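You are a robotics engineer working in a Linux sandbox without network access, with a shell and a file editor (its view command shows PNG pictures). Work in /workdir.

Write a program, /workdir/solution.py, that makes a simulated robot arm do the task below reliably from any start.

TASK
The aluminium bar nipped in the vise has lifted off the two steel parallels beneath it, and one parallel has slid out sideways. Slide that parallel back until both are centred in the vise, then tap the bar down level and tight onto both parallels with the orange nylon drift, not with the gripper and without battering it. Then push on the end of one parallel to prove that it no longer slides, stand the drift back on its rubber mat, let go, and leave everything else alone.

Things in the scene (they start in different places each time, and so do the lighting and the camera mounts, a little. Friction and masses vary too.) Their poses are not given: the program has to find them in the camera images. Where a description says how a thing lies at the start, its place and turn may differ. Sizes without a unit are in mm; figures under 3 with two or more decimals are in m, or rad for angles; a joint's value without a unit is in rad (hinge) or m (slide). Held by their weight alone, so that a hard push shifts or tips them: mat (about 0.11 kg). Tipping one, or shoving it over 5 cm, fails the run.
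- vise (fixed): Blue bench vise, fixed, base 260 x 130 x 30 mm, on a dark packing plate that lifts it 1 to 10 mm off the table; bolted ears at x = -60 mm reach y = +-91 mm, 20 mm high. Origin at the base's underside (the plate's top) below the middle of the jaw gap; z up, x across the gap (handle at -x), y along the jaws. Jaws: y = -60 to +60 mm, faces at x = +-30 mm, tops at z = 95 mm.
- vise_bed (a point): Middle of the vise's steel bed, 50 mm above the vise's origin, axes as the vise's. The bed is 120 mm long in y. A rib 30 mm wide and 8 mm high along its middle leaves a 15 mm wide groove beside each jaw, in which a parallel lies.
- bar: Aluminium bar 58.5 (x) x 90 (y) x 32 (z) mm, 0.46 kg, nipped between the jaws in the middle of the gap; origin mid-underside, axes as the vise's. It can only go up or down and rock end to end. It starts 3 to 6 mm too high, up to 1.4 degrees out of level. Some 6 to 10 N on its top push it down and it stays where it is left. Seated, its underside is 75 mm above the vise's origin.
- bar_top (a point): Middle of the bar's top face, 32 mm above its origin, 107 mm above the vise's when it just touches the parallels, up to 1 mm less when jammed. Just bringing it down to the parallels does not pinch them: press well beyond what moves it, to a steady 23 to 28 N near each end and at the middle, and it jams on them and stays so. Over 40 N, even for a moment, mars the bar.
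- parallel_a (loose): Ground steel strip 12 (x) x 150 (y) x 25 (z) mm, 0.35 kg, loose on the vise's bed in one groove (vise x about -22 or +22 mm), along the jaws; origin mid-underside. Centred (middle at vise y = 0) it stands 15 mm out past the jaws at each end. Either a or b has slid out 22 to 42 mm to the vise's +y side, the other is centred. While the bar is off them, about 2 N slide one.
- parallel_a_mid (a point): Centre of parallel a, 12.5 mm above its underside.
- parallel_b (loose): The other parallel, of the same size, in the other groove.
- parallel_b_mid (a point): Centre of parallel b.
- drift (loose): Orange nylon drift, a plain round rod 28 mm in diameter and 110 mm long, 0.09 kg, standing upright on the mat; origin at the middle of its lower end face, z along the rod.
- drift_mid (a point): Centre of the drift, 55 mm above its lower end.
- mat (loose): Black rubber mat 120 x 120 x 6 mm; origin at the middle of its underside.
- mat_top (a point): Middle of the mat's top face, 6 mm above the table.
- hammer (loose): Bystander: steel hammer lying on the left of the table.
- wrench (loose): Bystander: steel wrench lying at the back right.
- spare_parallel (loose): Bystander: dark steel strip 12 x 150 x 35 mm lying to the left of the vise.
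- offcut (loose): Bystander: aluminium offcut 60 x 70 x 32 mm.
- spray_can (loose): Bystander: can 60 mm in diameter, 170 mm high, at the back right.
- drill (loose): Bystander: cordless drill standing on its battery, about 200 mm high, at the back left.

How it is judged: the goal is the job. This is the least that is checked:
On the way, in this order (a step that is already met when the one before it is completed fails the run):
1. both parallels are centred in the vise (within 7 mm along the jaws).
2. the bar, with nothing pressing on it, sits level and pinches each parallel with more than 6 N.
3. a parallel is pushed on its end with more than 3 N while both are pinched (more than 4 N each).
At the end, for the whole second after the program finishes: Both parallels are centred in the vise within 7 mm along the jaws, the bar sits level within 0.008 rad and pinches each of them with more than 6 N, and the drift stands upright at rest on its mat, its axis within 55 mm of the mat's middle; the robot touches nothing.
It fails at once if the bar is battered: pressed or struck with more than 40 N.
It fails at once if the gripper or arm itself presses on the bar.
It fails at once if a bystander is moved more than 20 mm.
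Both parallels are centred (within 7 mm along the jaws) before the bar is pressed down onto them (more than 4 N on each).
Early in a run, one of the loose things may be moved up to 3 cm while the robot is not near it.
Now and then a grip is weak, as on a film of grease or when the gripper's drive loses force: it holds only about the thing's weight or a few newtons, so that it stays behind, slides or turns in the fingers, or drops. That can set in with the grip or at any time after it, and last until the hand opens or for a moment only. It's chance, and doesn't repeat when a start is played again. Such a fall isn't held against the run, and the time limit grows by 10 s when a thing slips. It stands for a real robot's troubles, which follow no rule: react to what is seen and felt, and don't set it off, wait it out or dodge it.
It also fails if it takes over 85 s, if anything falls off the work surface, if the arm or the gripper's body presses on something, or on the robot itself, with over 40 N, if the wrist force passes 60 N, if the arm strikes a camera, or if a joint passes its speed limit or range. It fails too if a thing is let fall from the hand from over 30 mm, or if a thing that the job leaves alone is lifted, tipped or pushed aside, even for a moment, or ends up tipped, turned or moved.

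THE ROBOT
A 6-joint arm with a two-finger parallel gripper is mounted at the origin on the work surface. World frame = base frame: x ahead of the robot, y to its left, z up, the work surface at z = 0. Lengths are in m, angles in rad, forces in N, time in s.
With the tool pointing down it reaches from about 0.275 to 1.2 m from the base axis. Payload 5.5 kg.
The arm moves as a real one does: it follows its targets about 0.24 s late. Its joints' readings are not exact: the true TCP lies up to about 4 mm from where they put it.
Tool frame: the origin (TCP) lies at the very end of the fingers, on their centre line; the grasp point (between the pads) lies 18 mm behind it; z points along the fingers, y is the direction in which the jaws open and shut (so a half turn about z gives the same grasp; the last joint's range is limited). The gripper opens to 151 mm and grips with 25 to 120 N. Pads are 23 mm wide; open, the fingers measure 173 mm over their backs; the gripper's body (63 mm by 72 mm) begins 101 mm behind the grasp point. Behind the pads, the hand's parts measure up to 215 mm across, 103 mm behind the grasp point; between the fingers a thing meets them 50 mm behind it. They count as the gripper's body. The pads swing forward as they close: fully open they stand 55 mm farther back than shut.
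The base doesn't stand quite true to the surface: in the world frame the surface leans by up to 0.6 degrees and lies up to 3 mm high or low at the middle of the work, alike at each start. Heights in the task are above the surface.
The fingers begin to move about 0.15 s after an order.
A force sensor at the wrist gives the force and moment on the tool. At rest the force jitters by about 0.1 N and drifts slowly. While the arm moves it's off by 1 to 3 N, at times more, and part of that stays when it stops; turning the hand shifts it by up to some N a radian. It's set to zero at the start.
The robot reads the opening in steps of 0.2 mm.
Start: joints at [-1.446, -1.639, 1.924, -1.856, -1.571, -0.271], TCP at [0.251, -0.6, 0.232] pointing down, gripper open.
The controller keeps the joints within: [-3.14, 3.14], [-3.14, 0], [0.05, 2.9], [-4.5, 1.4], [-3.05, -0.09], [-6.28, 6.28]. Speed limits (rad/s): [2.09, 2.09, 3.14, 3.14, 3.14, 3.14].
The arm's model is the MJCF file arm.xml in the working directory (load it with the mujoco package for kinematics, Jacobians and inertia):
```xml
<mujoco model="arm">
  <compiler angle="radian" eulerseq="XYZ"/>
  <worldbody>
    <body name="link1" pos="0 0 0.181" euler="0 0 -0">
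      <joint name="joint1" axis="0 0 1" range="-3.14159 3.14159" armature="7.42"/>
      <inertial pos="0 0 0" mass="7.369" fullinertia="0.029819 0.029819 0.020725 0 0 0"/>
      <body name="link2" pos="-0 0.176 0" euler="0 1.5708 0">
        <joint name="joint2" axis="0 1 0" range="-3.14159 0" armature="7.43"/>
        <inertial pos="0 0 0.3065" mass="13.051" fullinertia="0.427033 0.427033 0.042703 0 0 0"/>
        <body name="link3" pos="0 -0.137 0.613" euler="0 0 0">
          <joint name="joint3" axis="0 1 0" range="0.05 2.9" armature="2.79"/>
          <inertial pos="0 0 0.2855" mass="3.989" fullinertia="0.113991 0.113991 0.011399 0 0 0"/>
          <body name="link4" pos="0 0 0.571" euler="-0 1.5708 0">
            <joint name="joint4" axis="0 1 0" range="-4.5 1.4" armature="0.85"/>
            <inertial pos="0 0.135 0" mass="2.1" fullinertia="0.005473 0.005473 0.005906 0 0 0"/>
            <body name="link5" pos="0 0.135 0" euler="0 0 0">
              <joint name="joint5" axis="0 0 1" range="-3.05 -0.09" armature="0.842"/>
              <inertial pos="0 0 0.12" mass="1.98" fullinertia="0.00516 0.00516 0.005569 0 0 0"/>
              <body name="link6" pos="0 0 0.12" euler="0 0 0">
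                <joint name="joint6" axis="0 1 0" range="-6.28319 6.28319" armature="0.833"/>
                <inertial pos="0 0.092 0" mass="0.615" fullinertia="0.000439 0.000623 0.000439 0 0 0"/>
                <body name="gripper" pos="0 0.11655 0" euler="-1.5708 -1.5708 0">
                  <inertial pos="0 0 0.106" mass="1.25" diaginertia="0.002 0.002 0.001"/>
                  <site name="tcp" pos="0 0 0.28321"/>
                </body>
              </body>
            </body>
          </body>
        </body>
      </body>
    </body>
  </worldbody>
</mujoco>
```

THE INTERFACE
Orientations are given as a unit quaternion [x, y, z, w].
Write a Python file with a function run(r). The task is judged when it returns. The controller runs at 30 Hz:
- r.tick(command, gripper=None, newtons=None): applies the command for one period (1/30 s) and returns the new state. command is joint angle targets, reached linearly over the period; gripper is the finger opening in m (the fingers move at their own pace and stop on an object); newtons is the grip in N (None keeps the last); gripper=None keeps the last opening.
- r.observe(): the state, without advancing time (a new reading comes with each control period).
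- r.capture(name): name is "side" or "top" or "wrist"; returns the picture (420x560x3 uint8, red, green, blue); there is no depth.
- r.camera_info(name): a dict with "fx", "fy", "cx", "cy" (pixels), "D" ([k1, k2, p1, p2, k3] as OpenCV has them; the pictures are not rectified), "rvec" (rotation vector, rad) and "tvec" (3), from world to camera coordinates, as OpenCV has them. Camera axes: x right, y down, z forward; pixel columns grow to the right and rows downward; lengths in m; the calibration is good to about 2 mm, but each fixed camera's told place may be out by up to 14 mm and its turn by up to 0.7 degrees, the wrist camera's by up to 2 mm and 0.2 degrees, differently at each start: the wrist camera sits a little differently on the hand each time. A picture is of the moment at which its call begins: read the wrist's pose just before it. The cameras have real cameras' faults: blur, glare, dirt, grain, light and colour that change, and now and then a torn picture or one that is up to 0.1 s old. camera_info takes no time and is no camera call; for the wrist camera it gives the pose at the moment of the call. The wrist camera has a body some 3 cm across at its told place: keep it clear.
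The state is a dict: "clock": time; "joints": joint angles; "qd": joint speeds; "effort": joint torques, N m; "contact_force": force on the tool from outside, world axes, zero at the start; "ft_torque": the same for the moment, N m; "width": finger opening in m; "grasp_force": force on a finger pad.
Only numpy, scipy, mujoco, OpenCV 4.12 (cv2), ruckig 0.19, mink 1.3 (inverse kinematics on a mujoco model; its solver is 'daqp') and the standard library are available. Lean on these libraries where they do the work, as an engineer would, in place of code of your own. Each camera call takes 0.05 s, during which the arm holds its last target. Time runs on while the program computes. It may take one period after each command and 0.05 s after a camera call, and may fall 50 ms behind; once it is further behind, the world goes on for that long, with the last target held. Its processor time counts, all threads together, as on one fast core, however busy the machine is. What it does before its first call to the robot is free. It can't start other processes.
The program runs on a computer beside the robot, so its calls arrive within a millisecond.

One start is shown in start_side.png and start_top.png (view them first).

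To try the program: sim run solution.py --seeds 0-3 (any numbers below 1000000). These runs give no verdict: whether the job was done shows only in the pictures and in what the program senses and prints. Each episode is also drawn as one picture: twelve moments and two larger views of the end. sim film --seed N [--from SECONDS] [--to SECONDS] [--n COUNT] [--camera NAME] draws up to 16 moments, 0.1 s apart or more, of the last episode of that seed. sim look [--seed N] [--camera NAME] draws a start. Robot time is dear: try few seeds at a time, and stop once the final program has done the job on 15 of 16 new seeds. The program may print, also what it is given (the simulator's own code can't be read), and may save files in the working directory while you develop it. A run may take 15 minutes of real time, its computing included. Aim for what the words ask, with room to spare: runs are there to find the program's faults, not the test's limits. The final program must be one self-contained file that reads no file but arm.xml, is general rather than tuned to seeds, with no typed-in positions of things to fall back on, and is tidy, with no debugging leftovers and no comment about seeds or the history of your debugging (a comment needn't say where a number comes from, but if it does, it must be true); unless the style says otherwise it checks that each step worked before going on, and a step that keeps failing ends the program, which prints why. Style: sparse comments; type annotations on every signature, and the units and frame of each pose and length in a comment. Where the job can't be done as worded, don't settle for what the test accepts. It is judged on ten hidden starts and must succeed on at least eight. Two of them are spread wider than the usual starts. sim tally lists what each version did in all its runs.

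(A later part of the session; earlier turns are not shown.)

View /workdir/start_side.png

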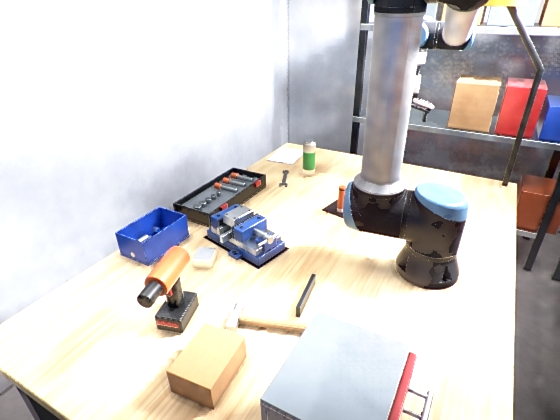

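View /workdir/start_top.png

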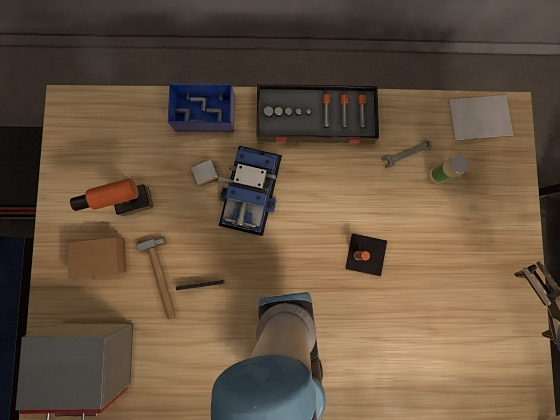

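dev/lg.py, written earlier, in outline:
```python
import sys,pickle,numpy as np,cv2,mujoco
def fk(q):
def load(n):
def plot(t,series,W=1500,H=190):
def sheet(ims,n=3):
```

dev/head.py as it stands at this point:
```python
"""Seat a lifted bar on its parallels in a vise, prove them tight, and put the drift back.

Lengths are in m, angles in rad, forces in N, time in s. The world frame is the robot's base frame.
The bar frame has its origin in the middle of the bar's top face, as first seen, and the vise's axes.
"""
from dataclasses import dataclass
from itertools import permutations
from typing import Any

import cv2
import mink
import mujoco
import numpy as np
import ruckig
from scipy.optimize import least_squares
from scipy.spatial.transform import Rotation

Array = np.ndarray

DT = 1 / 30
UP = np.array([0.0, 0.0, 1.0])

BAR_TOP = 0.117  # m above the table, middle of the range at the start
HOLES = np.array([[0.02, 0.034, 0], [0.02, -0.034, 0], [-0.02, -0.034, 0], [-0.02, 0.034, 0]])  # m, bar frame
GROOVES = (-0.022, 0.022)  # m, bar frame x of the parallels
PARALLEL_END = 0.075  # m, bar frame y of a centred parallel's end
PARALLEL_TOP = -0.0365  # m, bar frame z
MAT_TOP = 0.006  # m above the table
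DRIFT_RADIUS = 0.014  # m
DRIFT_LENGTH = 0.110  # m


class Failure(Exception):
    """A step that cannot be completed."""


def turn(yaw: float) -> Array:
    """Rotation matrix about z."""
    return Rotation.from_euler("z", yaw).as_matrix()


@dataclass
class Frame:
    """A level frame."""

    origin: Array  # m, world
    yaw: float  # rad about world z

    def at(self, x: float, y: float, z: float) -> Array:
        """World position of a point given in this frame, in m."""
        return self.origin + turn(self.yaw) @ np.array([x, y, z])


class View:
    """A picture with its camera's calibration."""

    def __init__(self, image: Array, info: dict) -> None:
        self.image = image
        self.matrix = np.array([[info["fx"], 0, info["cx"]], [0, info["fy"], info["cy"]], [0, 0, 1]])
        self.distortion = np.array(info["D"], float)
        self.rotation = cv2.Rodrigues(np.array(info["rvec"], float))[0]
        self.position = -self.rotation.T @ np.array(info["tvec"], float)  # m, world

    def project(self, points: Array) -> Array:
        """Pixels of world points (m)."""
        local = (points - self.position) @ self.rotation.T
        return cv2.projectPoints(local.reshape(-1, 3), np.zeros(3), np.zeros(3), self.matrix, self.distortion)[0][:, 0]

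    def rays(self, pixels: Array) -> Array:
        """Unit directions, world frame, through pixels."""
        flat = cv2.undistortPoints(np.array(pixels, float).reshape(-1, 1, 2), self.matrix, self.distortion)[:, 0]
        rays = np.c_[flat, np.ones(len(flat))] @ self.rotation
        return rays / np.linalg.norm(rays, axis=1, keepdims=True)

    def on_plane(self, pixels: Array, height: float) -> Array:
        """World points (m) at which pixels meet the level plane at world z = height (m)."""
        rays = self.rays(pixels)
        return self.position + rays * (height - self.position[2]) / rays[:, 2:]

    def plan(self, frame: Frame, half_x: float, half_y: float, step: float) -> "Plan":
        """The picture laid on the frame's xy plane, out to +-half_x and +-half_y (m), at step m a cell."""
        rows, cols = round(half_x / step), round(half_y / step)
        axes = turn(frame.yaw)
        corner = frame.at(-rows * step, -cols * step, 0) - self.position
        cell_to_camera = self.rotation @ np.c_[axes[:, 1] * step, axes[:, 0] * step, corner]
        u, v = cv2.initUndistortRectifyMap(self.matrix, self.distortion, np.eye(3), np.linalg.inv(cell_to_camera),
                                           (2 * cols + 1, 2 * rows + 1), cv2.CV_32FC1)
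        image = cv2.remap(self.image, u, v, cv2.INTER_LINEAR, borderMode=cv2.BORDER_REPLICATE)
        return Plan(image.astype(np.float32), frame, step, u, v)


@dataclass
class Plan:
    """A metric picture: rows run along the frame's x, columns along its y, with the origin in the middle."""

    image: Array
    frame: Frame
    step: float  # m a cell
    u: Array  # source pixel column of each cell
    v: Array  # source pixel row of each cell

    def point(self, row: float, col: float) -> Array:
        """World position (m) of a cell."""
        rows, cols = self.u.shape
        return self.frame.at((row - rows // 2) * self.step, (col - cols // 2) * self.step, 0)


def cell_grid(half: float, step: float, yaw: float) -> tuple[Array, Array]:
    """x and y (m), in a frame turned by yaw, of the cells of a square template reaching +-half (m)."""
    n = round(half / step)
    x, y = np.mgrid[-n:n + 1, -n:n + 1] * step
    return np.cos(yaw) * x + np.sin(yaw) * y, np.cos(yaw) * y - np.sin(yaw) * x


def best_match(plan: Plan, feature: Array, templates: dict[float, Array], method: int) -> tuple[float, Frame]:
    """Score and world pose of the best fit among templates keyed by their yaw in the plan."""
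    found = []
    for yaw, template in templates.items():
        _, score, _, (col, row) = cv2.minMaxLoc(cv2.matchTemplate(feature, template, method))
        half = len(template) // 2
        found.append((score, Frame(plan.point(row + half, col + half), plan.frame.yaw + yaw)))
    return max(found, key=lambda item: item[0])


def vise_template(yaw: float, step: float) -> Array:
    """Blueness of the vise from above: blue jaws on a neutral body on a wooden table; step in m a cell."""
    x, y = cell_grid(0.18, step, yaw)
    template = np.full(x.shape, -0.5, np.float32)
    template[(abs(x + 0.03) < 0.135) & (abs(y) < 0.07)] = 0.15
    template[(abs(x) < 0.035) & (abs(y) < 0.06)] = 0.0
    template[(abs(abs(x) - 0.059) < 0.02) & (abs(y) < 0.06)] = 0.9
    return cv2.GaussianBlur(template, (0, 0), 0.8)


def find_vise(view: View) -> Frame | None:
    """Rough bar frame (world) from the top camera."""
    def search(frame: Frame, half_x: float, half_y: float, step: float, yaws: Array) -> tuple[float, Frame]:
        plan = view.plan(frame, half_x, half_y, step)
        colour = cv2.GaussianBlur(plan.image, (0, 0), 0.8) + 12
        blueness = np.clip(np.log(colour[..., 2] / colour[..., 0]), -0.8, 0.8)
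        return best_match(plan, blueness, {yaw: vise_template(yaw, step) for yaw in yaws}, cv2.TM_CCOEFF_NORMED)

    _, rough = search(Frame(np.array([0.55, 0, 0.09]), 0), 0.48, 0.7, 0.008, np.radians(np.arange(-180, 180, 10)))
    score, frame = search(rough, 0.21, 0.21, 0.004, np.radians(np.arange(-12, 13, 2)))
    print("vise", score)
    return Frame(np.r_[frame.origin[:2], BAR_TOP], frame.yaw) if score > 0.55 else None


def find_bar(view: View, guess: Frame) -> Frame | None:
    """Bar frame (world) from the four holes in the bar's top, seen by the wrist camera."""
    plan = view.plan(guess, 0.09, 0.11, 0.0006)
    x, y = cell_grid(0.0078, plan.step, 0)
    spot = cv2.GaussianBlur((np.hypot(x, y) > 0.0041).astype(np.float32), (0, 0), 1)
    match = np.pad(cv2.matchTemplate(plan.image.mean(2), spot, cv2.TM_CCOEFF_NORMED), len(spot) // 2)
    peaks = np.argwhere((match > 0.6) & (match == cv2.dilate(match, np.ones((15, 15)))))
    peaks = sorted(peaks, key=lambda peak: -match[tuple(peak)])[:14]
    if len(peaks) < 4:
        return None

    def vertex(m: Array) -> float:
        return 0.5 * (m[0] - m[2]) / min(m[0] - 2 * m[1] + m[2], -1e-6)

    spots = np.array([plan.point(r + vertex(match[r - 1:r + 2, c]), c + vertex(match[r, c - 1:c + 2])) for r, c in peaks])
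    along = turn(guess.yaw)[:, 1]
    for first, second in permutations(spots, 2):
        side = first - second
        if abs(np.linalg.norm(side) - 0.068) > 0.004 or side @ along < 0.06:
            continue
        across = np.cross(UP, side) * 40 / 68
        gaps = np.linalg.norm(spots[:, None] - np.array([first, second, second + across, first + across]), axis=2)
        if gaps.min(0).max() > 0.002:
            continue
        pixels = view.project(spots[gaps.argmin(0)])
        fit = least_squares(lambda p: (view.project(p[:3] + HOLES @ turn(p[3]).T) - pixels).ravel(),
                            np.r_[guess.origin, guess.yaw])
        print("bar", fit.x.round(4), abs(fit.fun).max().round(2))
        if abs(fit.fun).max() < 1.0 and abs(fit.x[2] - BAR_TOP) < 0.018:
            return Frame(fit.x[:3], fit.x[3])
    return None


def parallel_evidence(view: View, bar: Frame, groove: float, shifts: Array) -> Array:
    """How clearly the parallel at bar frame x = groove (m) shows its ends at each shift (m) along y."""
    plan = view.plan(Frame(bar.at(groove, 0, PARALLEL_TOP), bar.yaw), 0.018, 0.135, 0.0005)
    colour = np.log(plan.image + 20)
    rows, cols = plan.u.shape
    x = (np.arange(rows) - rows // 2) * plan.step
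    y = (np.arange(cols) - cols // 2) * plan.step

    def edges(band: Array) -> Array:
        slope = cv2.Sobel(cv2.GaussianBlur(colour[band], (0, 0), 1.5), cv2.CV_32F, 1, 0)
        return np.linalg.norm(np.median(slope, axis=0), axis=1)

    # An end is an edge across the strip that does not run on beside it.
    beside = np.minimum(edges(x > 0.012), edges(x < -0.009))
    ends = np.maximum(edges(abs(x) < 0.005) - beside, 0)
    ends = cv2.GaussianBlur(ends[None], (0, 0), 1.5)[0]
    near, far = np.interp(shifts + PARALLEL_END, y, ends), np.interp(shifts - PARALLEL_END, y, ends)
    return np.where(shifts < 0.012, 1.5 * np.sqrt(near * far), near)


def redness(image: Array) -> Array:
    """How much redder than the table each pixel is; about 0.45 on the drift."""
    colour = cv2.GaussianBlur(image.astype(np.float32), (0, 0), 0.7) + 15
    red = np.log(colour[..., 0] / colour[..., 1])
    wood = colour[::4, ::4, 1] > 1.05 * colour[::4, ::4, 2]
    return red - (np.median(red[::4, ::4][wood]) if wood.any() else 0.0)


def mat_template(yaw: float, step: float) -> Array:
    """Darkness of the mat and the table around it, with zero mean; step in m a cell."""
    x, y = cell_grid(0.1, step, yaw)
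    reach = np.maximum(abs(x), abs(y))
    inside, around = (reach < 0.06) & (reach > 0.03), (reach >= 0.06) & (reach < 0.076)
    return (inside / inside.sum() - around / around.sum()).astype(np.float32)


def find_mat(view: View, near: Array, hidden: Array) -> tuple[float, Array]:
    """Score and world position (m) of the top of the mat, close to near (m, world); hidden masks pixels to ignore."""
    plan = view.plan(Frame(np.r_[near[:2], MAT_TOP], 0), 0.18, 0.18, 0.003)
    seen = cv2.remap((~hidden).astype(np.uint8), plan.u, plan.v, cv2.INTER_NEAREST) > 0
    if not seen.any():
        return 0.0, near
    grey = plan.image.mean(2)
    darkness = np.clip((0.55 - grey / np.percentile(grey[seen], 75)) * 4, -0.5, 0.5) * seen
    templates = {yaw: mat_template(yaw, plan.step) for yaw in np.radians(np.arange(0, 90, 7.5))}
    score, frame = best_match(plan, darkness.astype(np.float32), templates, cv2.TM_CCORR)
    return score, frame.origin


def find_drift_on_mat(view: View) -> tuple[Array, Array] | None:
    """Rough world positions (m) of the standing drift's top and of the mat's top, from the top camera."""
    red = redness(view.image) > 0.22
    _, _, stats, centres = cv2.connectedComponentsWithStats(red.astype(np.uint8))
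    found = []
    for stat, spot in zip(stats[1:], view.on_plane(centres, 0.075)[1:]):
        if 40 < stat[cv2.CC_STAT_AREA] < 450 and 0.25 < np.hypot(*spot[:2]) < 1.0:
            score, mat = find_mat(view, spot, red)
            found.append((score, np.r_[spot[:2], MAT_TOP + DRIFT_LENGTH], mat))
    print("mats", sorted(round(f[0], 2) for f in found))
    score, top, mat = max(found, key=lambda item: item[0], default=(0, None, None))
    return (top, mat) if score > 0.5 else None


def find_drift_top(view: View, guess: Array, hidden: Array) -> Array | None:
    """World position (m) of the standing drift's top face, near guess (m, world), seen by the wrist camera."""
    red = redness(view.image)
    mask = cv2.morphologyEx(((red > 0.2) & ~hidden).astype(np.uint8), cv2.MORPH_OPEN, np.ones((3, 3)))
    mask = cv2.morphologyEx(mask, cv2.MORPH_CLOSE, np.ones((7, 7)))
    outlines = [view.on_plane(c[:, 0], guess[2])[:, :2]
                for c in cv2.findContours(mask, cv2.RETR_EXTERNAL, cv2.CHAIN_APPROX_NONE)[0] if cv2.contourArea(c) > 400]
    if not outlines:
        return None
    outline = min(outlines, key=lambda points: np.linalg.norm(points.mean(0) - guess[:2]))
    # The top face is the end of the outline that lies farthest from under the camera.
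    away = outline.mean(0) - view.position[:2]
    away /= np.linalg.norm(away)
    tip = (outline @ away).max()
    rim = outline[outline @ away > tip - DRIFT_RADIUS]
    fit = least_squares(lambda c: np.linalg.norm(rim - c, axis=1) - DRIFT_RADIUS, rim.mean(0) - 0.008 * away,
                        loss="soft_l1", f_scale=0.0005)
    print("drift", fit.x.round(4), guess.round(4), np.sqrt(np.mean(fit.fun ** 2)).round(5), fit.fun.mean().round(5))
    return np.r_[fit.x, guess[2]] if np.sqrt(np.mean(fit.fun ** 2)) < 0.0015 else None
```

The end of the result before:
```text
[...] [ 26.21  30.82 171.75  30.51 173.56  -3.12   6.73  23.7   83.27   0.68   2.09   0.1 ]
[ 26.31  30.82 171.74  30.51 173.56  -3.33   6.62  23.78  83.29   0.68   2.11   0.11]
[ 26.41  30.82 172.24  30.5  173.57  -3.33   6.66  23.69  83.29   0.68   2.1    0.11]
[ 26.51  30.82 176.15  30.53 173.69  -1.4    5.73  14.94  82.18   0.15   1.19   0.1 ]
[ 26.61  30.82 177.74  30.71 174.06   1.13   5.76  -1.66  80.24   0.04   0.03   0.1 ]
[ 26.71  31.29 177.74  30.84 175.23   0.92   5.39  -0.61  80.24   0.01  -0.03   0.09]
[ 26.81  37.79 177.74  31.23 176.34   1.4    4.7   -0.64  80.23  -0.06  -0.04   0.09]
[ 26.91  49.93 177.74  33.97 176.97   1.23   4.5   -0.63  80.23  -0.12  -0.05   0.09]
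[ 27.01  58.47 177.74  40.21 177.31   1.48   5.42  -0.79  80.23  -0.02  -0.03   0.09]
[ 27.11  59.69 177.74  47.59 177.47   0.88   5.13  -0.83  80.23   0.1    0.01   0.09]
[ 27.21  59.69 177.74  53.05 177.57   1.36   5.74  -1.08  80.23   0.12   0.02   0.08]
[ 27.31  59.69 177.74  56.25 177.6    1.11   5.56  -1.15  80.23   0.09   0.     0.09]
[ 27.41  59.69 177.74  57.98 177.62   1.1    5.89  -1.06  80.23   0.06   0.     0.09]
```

```bash
cd /workdir; python - <<'E'
s=open('dev/head.py').read()
s=s[:s.index('def find_drift_top(')]
s+='''def find_drift_top(view: View, guess: Array, reach: float) -> Array | None:
    """World position (m) of the upright drift's top face, within reach (m) of guess (m, world) and at its height."""
    plan = view.plan(Frame(guess, 0), reach + 0.018, reach + 0.018, 0.0005)
    red = cv2.remap(np.clip(redness(view.image), 0, 0.22), plan.u, plan.v, cv2.INTER_LINEAR) / 0.22
    x, y = cell_grid(0.018, plan.step, 0)
    radius = np.hypot(x, y)
    disc = (radius < DRIFT_RADIUS).astype(np.float32)
    filled, rough = best_match(plan, red, {0: disc / disc.sum()}, cv2.TM_CCORR)
    # Only the half of the rim that faces away from the camera stands out against the background.
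    away = rough.origin[:2] - view.position[:2]
    far = x * away[0] + y * away[1] > 0
    inside, outside = (far & (abs(radius - DRIFT_RADIUS - side) < 0.0015) for side in (-0.0015, 0.0015))
    rim = inside / inside.sum() - outside / outside.sum() + 0.5 * disc / disc.sum()
    score, top = best_match(plan, red, {0: rim.astype(np.float32)}, cv2.TM_CCORR)
    print("drift", round(filled, 2), round(score, 2), top.origin.round(4), guess.round(4))
    return top.origin if filled > 0.5 and score > 0.6 else None
'''
open('dev/head.py','w').write(s)
E
cat > dev/t2.py <<'E'

def hand_mask():
    m=np.zeros((420,560),bool); m[175:,130:480]=True; return m
def push(a,d,ref,limit,hold,tol,side=False,k=16000,g=.0004,vmax=.005):
    rd=(lambda: np.cross(UP,a.state['ft_torque'])/.459) if side else (lambda:a.force)
    z=[]
    for _ in range(4): a.tick(); z.append(rd())
    z=np.mean(z,0); p0=a.position; n=0; pend=0; H=[]; c=None
    for i in range(300):
        f=-(rd()-z)@d; x=(a.position-p0)@d; H.append((f,x))
        if c is None and f>(1 if side else 3): c=a.position.copy()
        n=n+1 if abs(f-ref)<tol else 0
        if n>hold/DT or x>limit or (side and c is not None and (a.position-c)@d>.0007): break
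        st=np.clip(g*(ref-f-k*pend),-vmax,vmax)*DT; pend=pend*(1-DT/.24)+st
        a.step(a.target+d*st,a.rotation)
    H=np.array(H); return f,H[:,0].max(),c,a.position
def run(r):
    np.set_printoptions(precision=4,suppress=True)
    a=Arm(r); a.tick(0.,60); top=a.look('top'); g=find_vise(top); dr,mat=find_drift_on_mat(top)
    a.move(g.at(-.045,-.016,.095),pointing_down(g.yaw)); a.settle(); v=a.look('wrist'); b=find_bar(v,g)
    sh=np.arange(-.015,.048,.0005)
    def ends(v,b):
        E=[parallel_evidence(v,b,gr,sh) for gr in GROOVES]; print([(sh[e.argmax()].round(4),e.max().round(2)) for e in E]); return [sh[e.argmax()] for e in E]
    s=ends(v,b); gr=GROOVES[np.argmax(s)]
    R=pointing_down(b.yaw)@Rotation.from_euler('x',-np.radians(15)).as_matrix()
    y=.075+max(s)+.011+.012
    a.move(b.at(gr,y,.04),R); a.move(b.at(gr,y,-.05),R,.3)
    a.move(b.at(gr,.084,-.05),R,.04); a.settle(); print('pushed',a.state['grasp_force']*2); a.move(b.at(gr,.096,-.05)); a.move(b.at(gr,.096,.07))
    a.tick(.056); w=b.origin-dr; yaw=np.arctan2(w[1],w[0]); F=Frame(dr,yaw)
    a.move(F.at(-.035,0,.12),pointing_down(yaw)); a.settle(); v=a.look('wrist'); d=find_drift_top(v,dr,.06)
    a.move(d+.02*UP); a.move(d-.045*UP,speed=.25); a.settle(); a.tick(0.,80); a.wait(.6); a.look('wrist')
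    a.move(np.r_[d[:2],b.origin[2]+.09]); a.move(b.at(0,0,.09),pointing_down(b.yaw)); a.move(b.at(0,0,.070)); a.settle(); a.look('wrist')
    Z=[a.target[2]]
    def press(y,ref=26.5,hold=.4):
        a.move(np.r_[b.at(0,y,0)[:2],Z[0]]); a.settle()
        f,fm,c,p=push(a,-UP,ref,.02,hold,1.2); print('press',y,round(f,1),round(fm,1),'touch %.2f end %.2f'%(c[2]*1e3,p[2]*1e3))
        if ref>10: Z[0]=p[2]+.003
        a.move(np.r_[a.target[:2],Z[0]]); return p[2]
    def slide(gr):
        a.move(b.at(gr,.095,.08)); a.move(b.at(gr,.095,.008),speed=.25); a.settle()
        f,fm,c,p=push(a,-turn(b.yaw)[:,1],8,.02,.3,.2,True,3000,.001,.004); print('SLIDE',gr,round(f,2),round(fm,2),turn(-b.yaw)@(c-b.origin))
        a.move(b.at(gr,.097,.008)); a.move(b.at(gr,.097,.08)); a.move(b.at(0,0,.08))
    def tilt(): print('TILT',(press(.03,4,.1)-press(-.03,4,.1))/.06)
    press(0); slide(gr); press(.03); tilt(); press(-.03); tilt(); press(0); tilt(); slide(gr); press(0,27.5,2); slide(-gr)
E
cat dev/head.py dev/arm.py dev/t2.py dev/wrap.py > dev/run.py; sim run dev/run.py --seeds 0-2
```

```text
seed 0: ran (45.46 s, 0.07 s of it while the program computed)
  peaks (forces smoothed over 0.04 s; joint_speed as a share of its limit): {'wrist_N': 26.36, 'joint_speed': 0.98}
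  printed:
    log 498618
    0.0 vise 0.9371201395988464
    0.0 mats [0.14, 0.24, 0.32, 0.33, 0.36, 0.37, 0.38, 0.49, 0.79]
    2.4 bar [ 0.4652 -0.0793  0.1117 -0.2814] 0.09
    2.4 [(np.float64(0.041), np.float64(0.09)), (np.float64(0.0005), np.float64(0.28))]
    6.0 pushed 1.0144958272576332
    9.2 drift 0.56 0.77 [ 0.3228 -0.2923  0.116 ] [ 0.3298 -0.2918  0.116 ]
    22.7 press 0 25.9 26.1 touch 175.43 end 162.37
    27.3 SLIDE -0.022 4.11 4.18 [-0.0221  0.0881  0.0079]
    32.7 press 0.03 26.1 26.1 touch 162.71 end 162.29
    38.2 press 0.03 3.1 3.1 touch 162.62 end 162.62
    ); slide(gr); press(0,27.5,2); slide(-gr)
                                         ~~~~^^
      File "/workdir/dev/run.py", line 388, in tilt
        def tilt(): print('TILT',(press(.03,4,.1)-press(-.03,4,.1))/.06)
                                                  ~~~~~^^^^^^^^^^^
      File "/workdir/dev/run.py", line 381, in press
        f,fm,c,p=push(a,-UP,ref,.02,hold,1.2); print('press',y,round(f,1),round(fm,1),'touch %.2f end %.2f'%(c[2]*1e3,p[2]*1e3))
                                                                                                             ~^^^
    TypeError: 'NoneType' object is not subscriptable
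seed 1: stopped at 85.00 s: out of time (85.0 s, 0.07 s of it while the program computed)
  peaks (forces smoothed over 0.04 s; joint_speed as a share of its limit): {'wrist_N': 27.34, 'joint_speed': 0.88}
  printed:
    log 309710
    0.0 vise 0.9106168746948242
    0.0 mats [0.14, 0.18, 0.27, 0.3, 0.32, 0.34, 0.35, 0.39, 0.94]
    2.6 bar [0.5536 0.0308 0.1134 0.2753] 0.15
    2.6 [(np.float64(0.0295), np.float64(0.38)), (np.float64(0.0005), np.float64(0.49))]
    5.9 pushed 0.8585550170391798
    8.9 drift 1.0 1.31 [ 0.5161 -0.251   0.116 ] [ 0.5091 -0.2345  0.116 ]
    20.2 press 0 26.2 26.2 touch 178.84 end 173.56
    24.6 SLIDE -0.022 4.02 4.2 [-0.0221  0.089   0.0079]
    30.2 press 0.03 25.6 25.9 touch 173.87 end 173.46
    35.6 press 0.03 3.1 3.1 touch 173.89 end 173.89
    41.5 press -0.03 3.0 3.2 touch 173.99 end 173.99
    41.8 TILT -0.0016221234593623754
    45.4 press -0.03 26.1 26.2 touch 173.95 end 173.47
    51.5 press 0.03 3.0 3.2 touch 174.08 end 174.07
    57.6 press -0.03 3.2 3.2 touch 173.90 end 173.90
    57.8 TILT 0.0029112926937246986
    61.9 press 0 26.2 26.2 touch 173.96 end 173.56
    67.9 press 0.03 3.0 3.0 touch 174.04 end 174.03
    74.1 press -0.03 3.0 3.1 touch 173.91 end 173.91
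    74.3 TILT 0.0020231118051383667
    78.6 SLIDE -0.022 4.15 4.32 [-0.0221  0.0883  0.0079]
seed 2: ran (59.76 s, 0.07 s of it while the program computed)
  peaks (forces smoothed over 0.04 s; joint_speed as a share of its limit): {'wrist_N': 25.91, 'joint_speed': 0.76}
  printed:
    log 251047
    0.0 vise 0.8690224885940552
    0.0 mats [0.14, 0.25, 0.33, 0.35, 0.4, 0.42, 0.43, 0.47, 0.84]
    2.5 bar [ 0.5892 -0.0446  0.1178 -0.2407] 0.07
    2.5 [(np.float64(0.037), np.float64(0.47)), (np.float64(-0.0005), np.float64(0.56))]
    6.1 pushed 0.784495398402214
    9.5 drift 0.99 1.33 [ 0.5806 -0.3003  0.116 ] [ 0.5956 -0.3033  0.116 ]
    20.6 press 0 26.0 26.0 touch 184.00 end 179.77
    25.2 SLIDE -0.022 3.86 3.9 [-0.0221  0.0879  0.0079]
    30.8 press 0.03 25.8 25.9 touch 180.11 end 179.69
    36.4 press 0.03 3.1 3.1 touch 180.10 end 180.10
    42.2 press -0.03 3.0 3.0 touch 180.26 end 180.26
    42.5 TILT -0.002660573340479422
    45.8 press -0.03 25.9 25.9 touch 180.26 end 179.66
    52.1 press 0.03 3.0 3.1 touch 180.18 end 180.16
    ,27.5,2); slide(-gr)
                                                              ~~~~^^
      File "/workdir/dev/run.py", line 388, in tilt
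        def tilt(): print('TILT',(press(.03,4,.1)-press(-.03,4,.1))/.06)
                                                  ~~~~~^^^^^^^^^^^
      File "/workdir/dev/run.py", line 381, in press
        f,fm,c,p=push(a,-UP,ref,.02,hold,1.2); print('press',y,round(f,1),round(fm,1),'touch %.2f end %.2f'%(c[2]*1e3,p[2]*1e3))
                                                                                                             ~^^^
    TypeError: 'NoneType' object is not subscriptable
seed 0 drawn, picture: /workdir/pics/film_10_0.png
seed 1 drawn, picture: /workdir/pics/film_10_1.png
seed 2 drawn, picture: /workdir/pics/film_10_2.png
3 run
```

```bash
cd /workdir; python dev/lg.py 498618 9 24
```

View /workdir/plot.png

View /workdir/m.png

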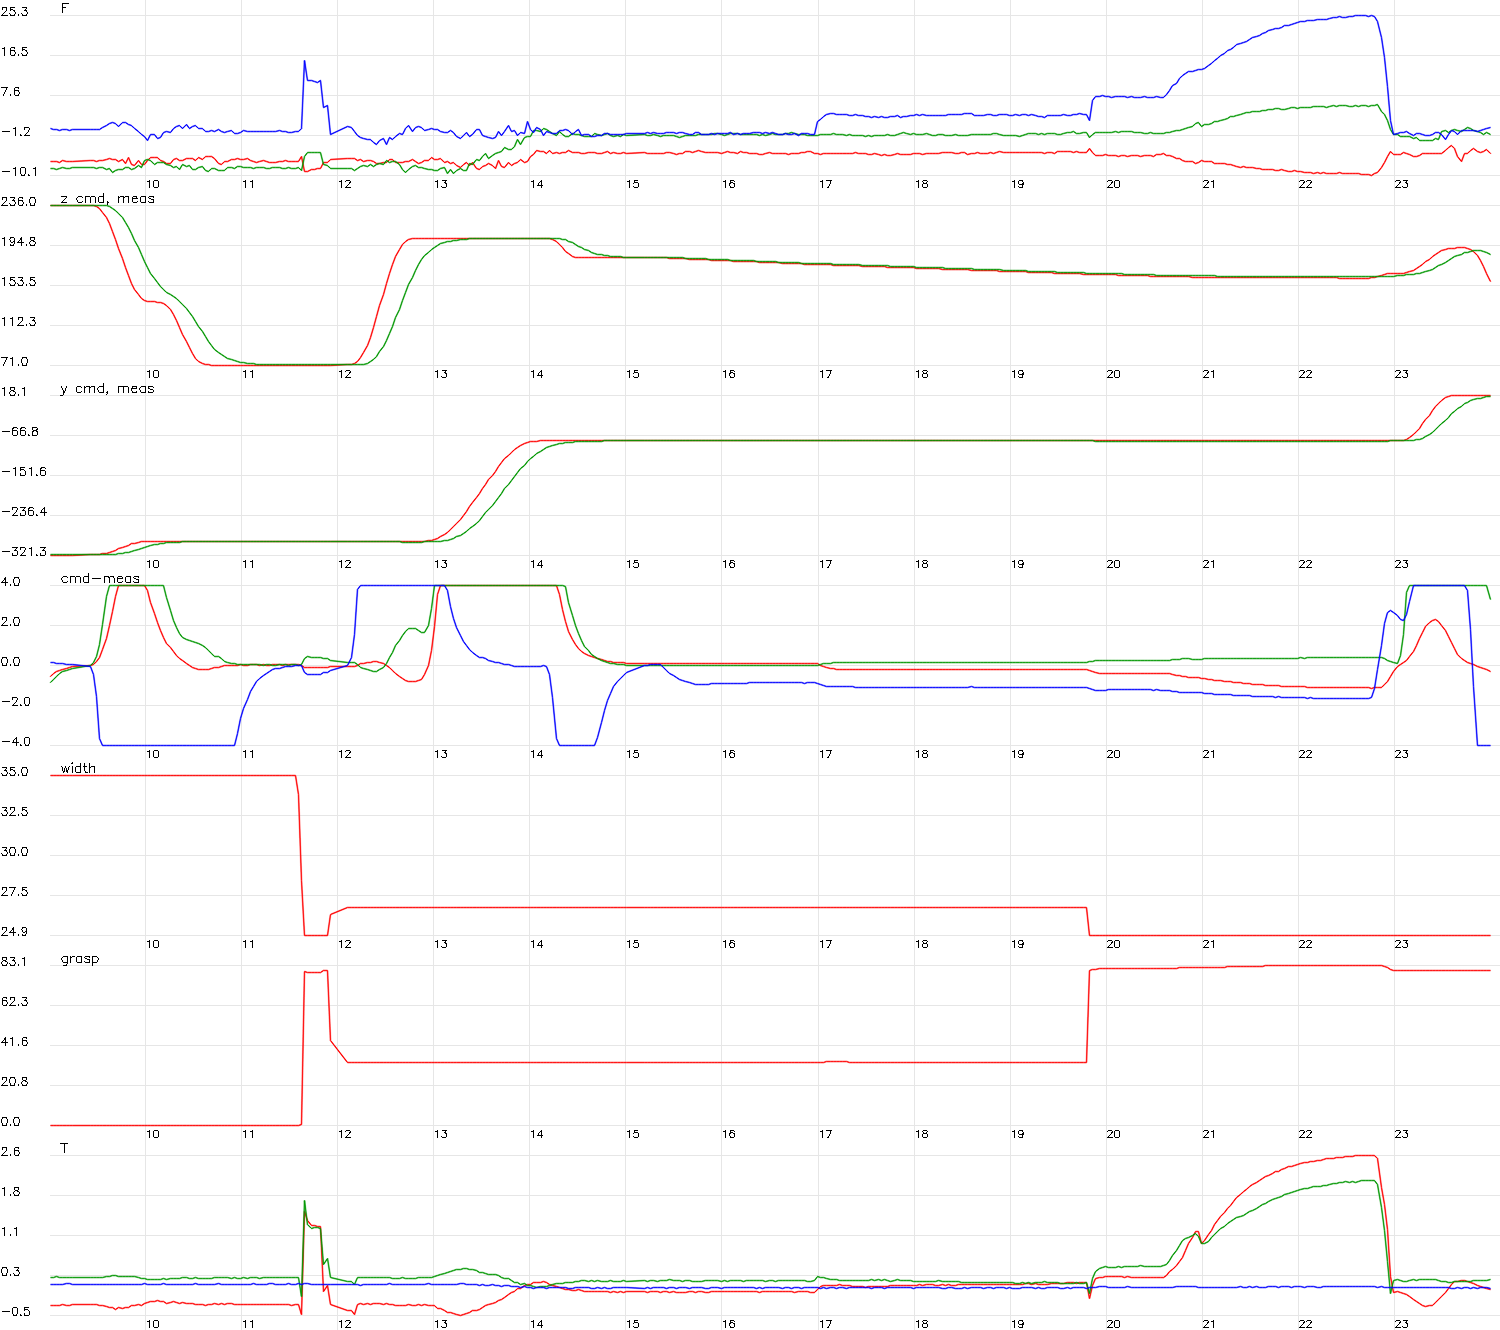

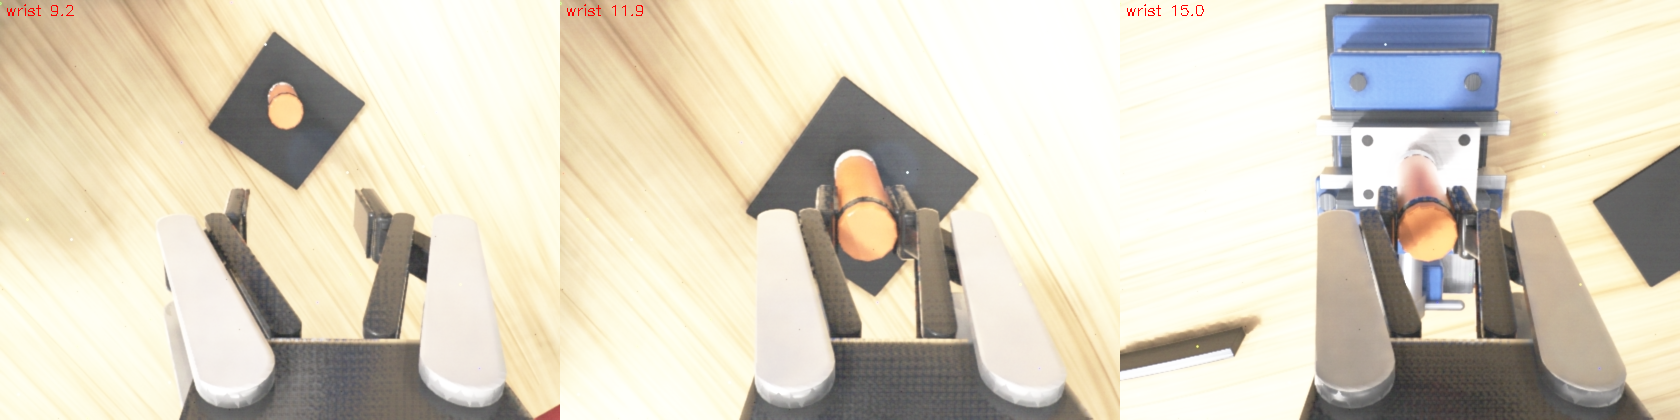

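```bash
cd /workdir; python - <<'E'
import sys; sys.path.insert(0,'dev')
from lg import *
from head import *
out=[]
for n in ('498618','309710','251047'):
    A,P,T=load(n); W=[p for p in P if p[1]=='wrist'][3::3][:3]
    for t,_,im,i in W:
        if n=='498618': print(t,[im[y,x].tolist() for y,x in ((112,286),(95,282),(235,305),(180,298),(60,100),(60,450),(150,330))])
        c=cv2.GaussianBlur(im.astype(np.float32),(0,0),.7)+15; L=np.log(c); f=L[...,0]-L[...,1]+.5*(L[...,1]-L[...,2]); w=c[...,1]>1.05*c[...,2]; f-=np.median(f[w])
        g=lambda x:cv2.cvtColor((np.clip(x/.4,0,1)*255).astype(np.uint8),cv2.COLOR_GRAY2BGR)
        out.append(np.hstack([x[:280,150:430] for x in (im[...,::-1],g(redness(im)),g(f))]))
cv2.imwrite('m.png',sheet(out,2))
E
```

View /workdir/m.png

```text
9.2417 [[255, 223, 160], [255, 206, 148], [253, 243, 212], [92, 96, 98], [230, 208, 170], [255, 255, 251], [209, 183, 156]]
11.925 [[111, 111, 110], [114, 114, 112], [255, 224, 162], [255, 198, 125], [231, 207, 163], [255, 255, 252], [107, 110, 117]]
15.0083 [[90, 91, 96], [151, 193, 248], [248, 174, 116], [206, 145, 139], [255, 254, 246], [255, 253, 236], [231, 228, 227]]
```

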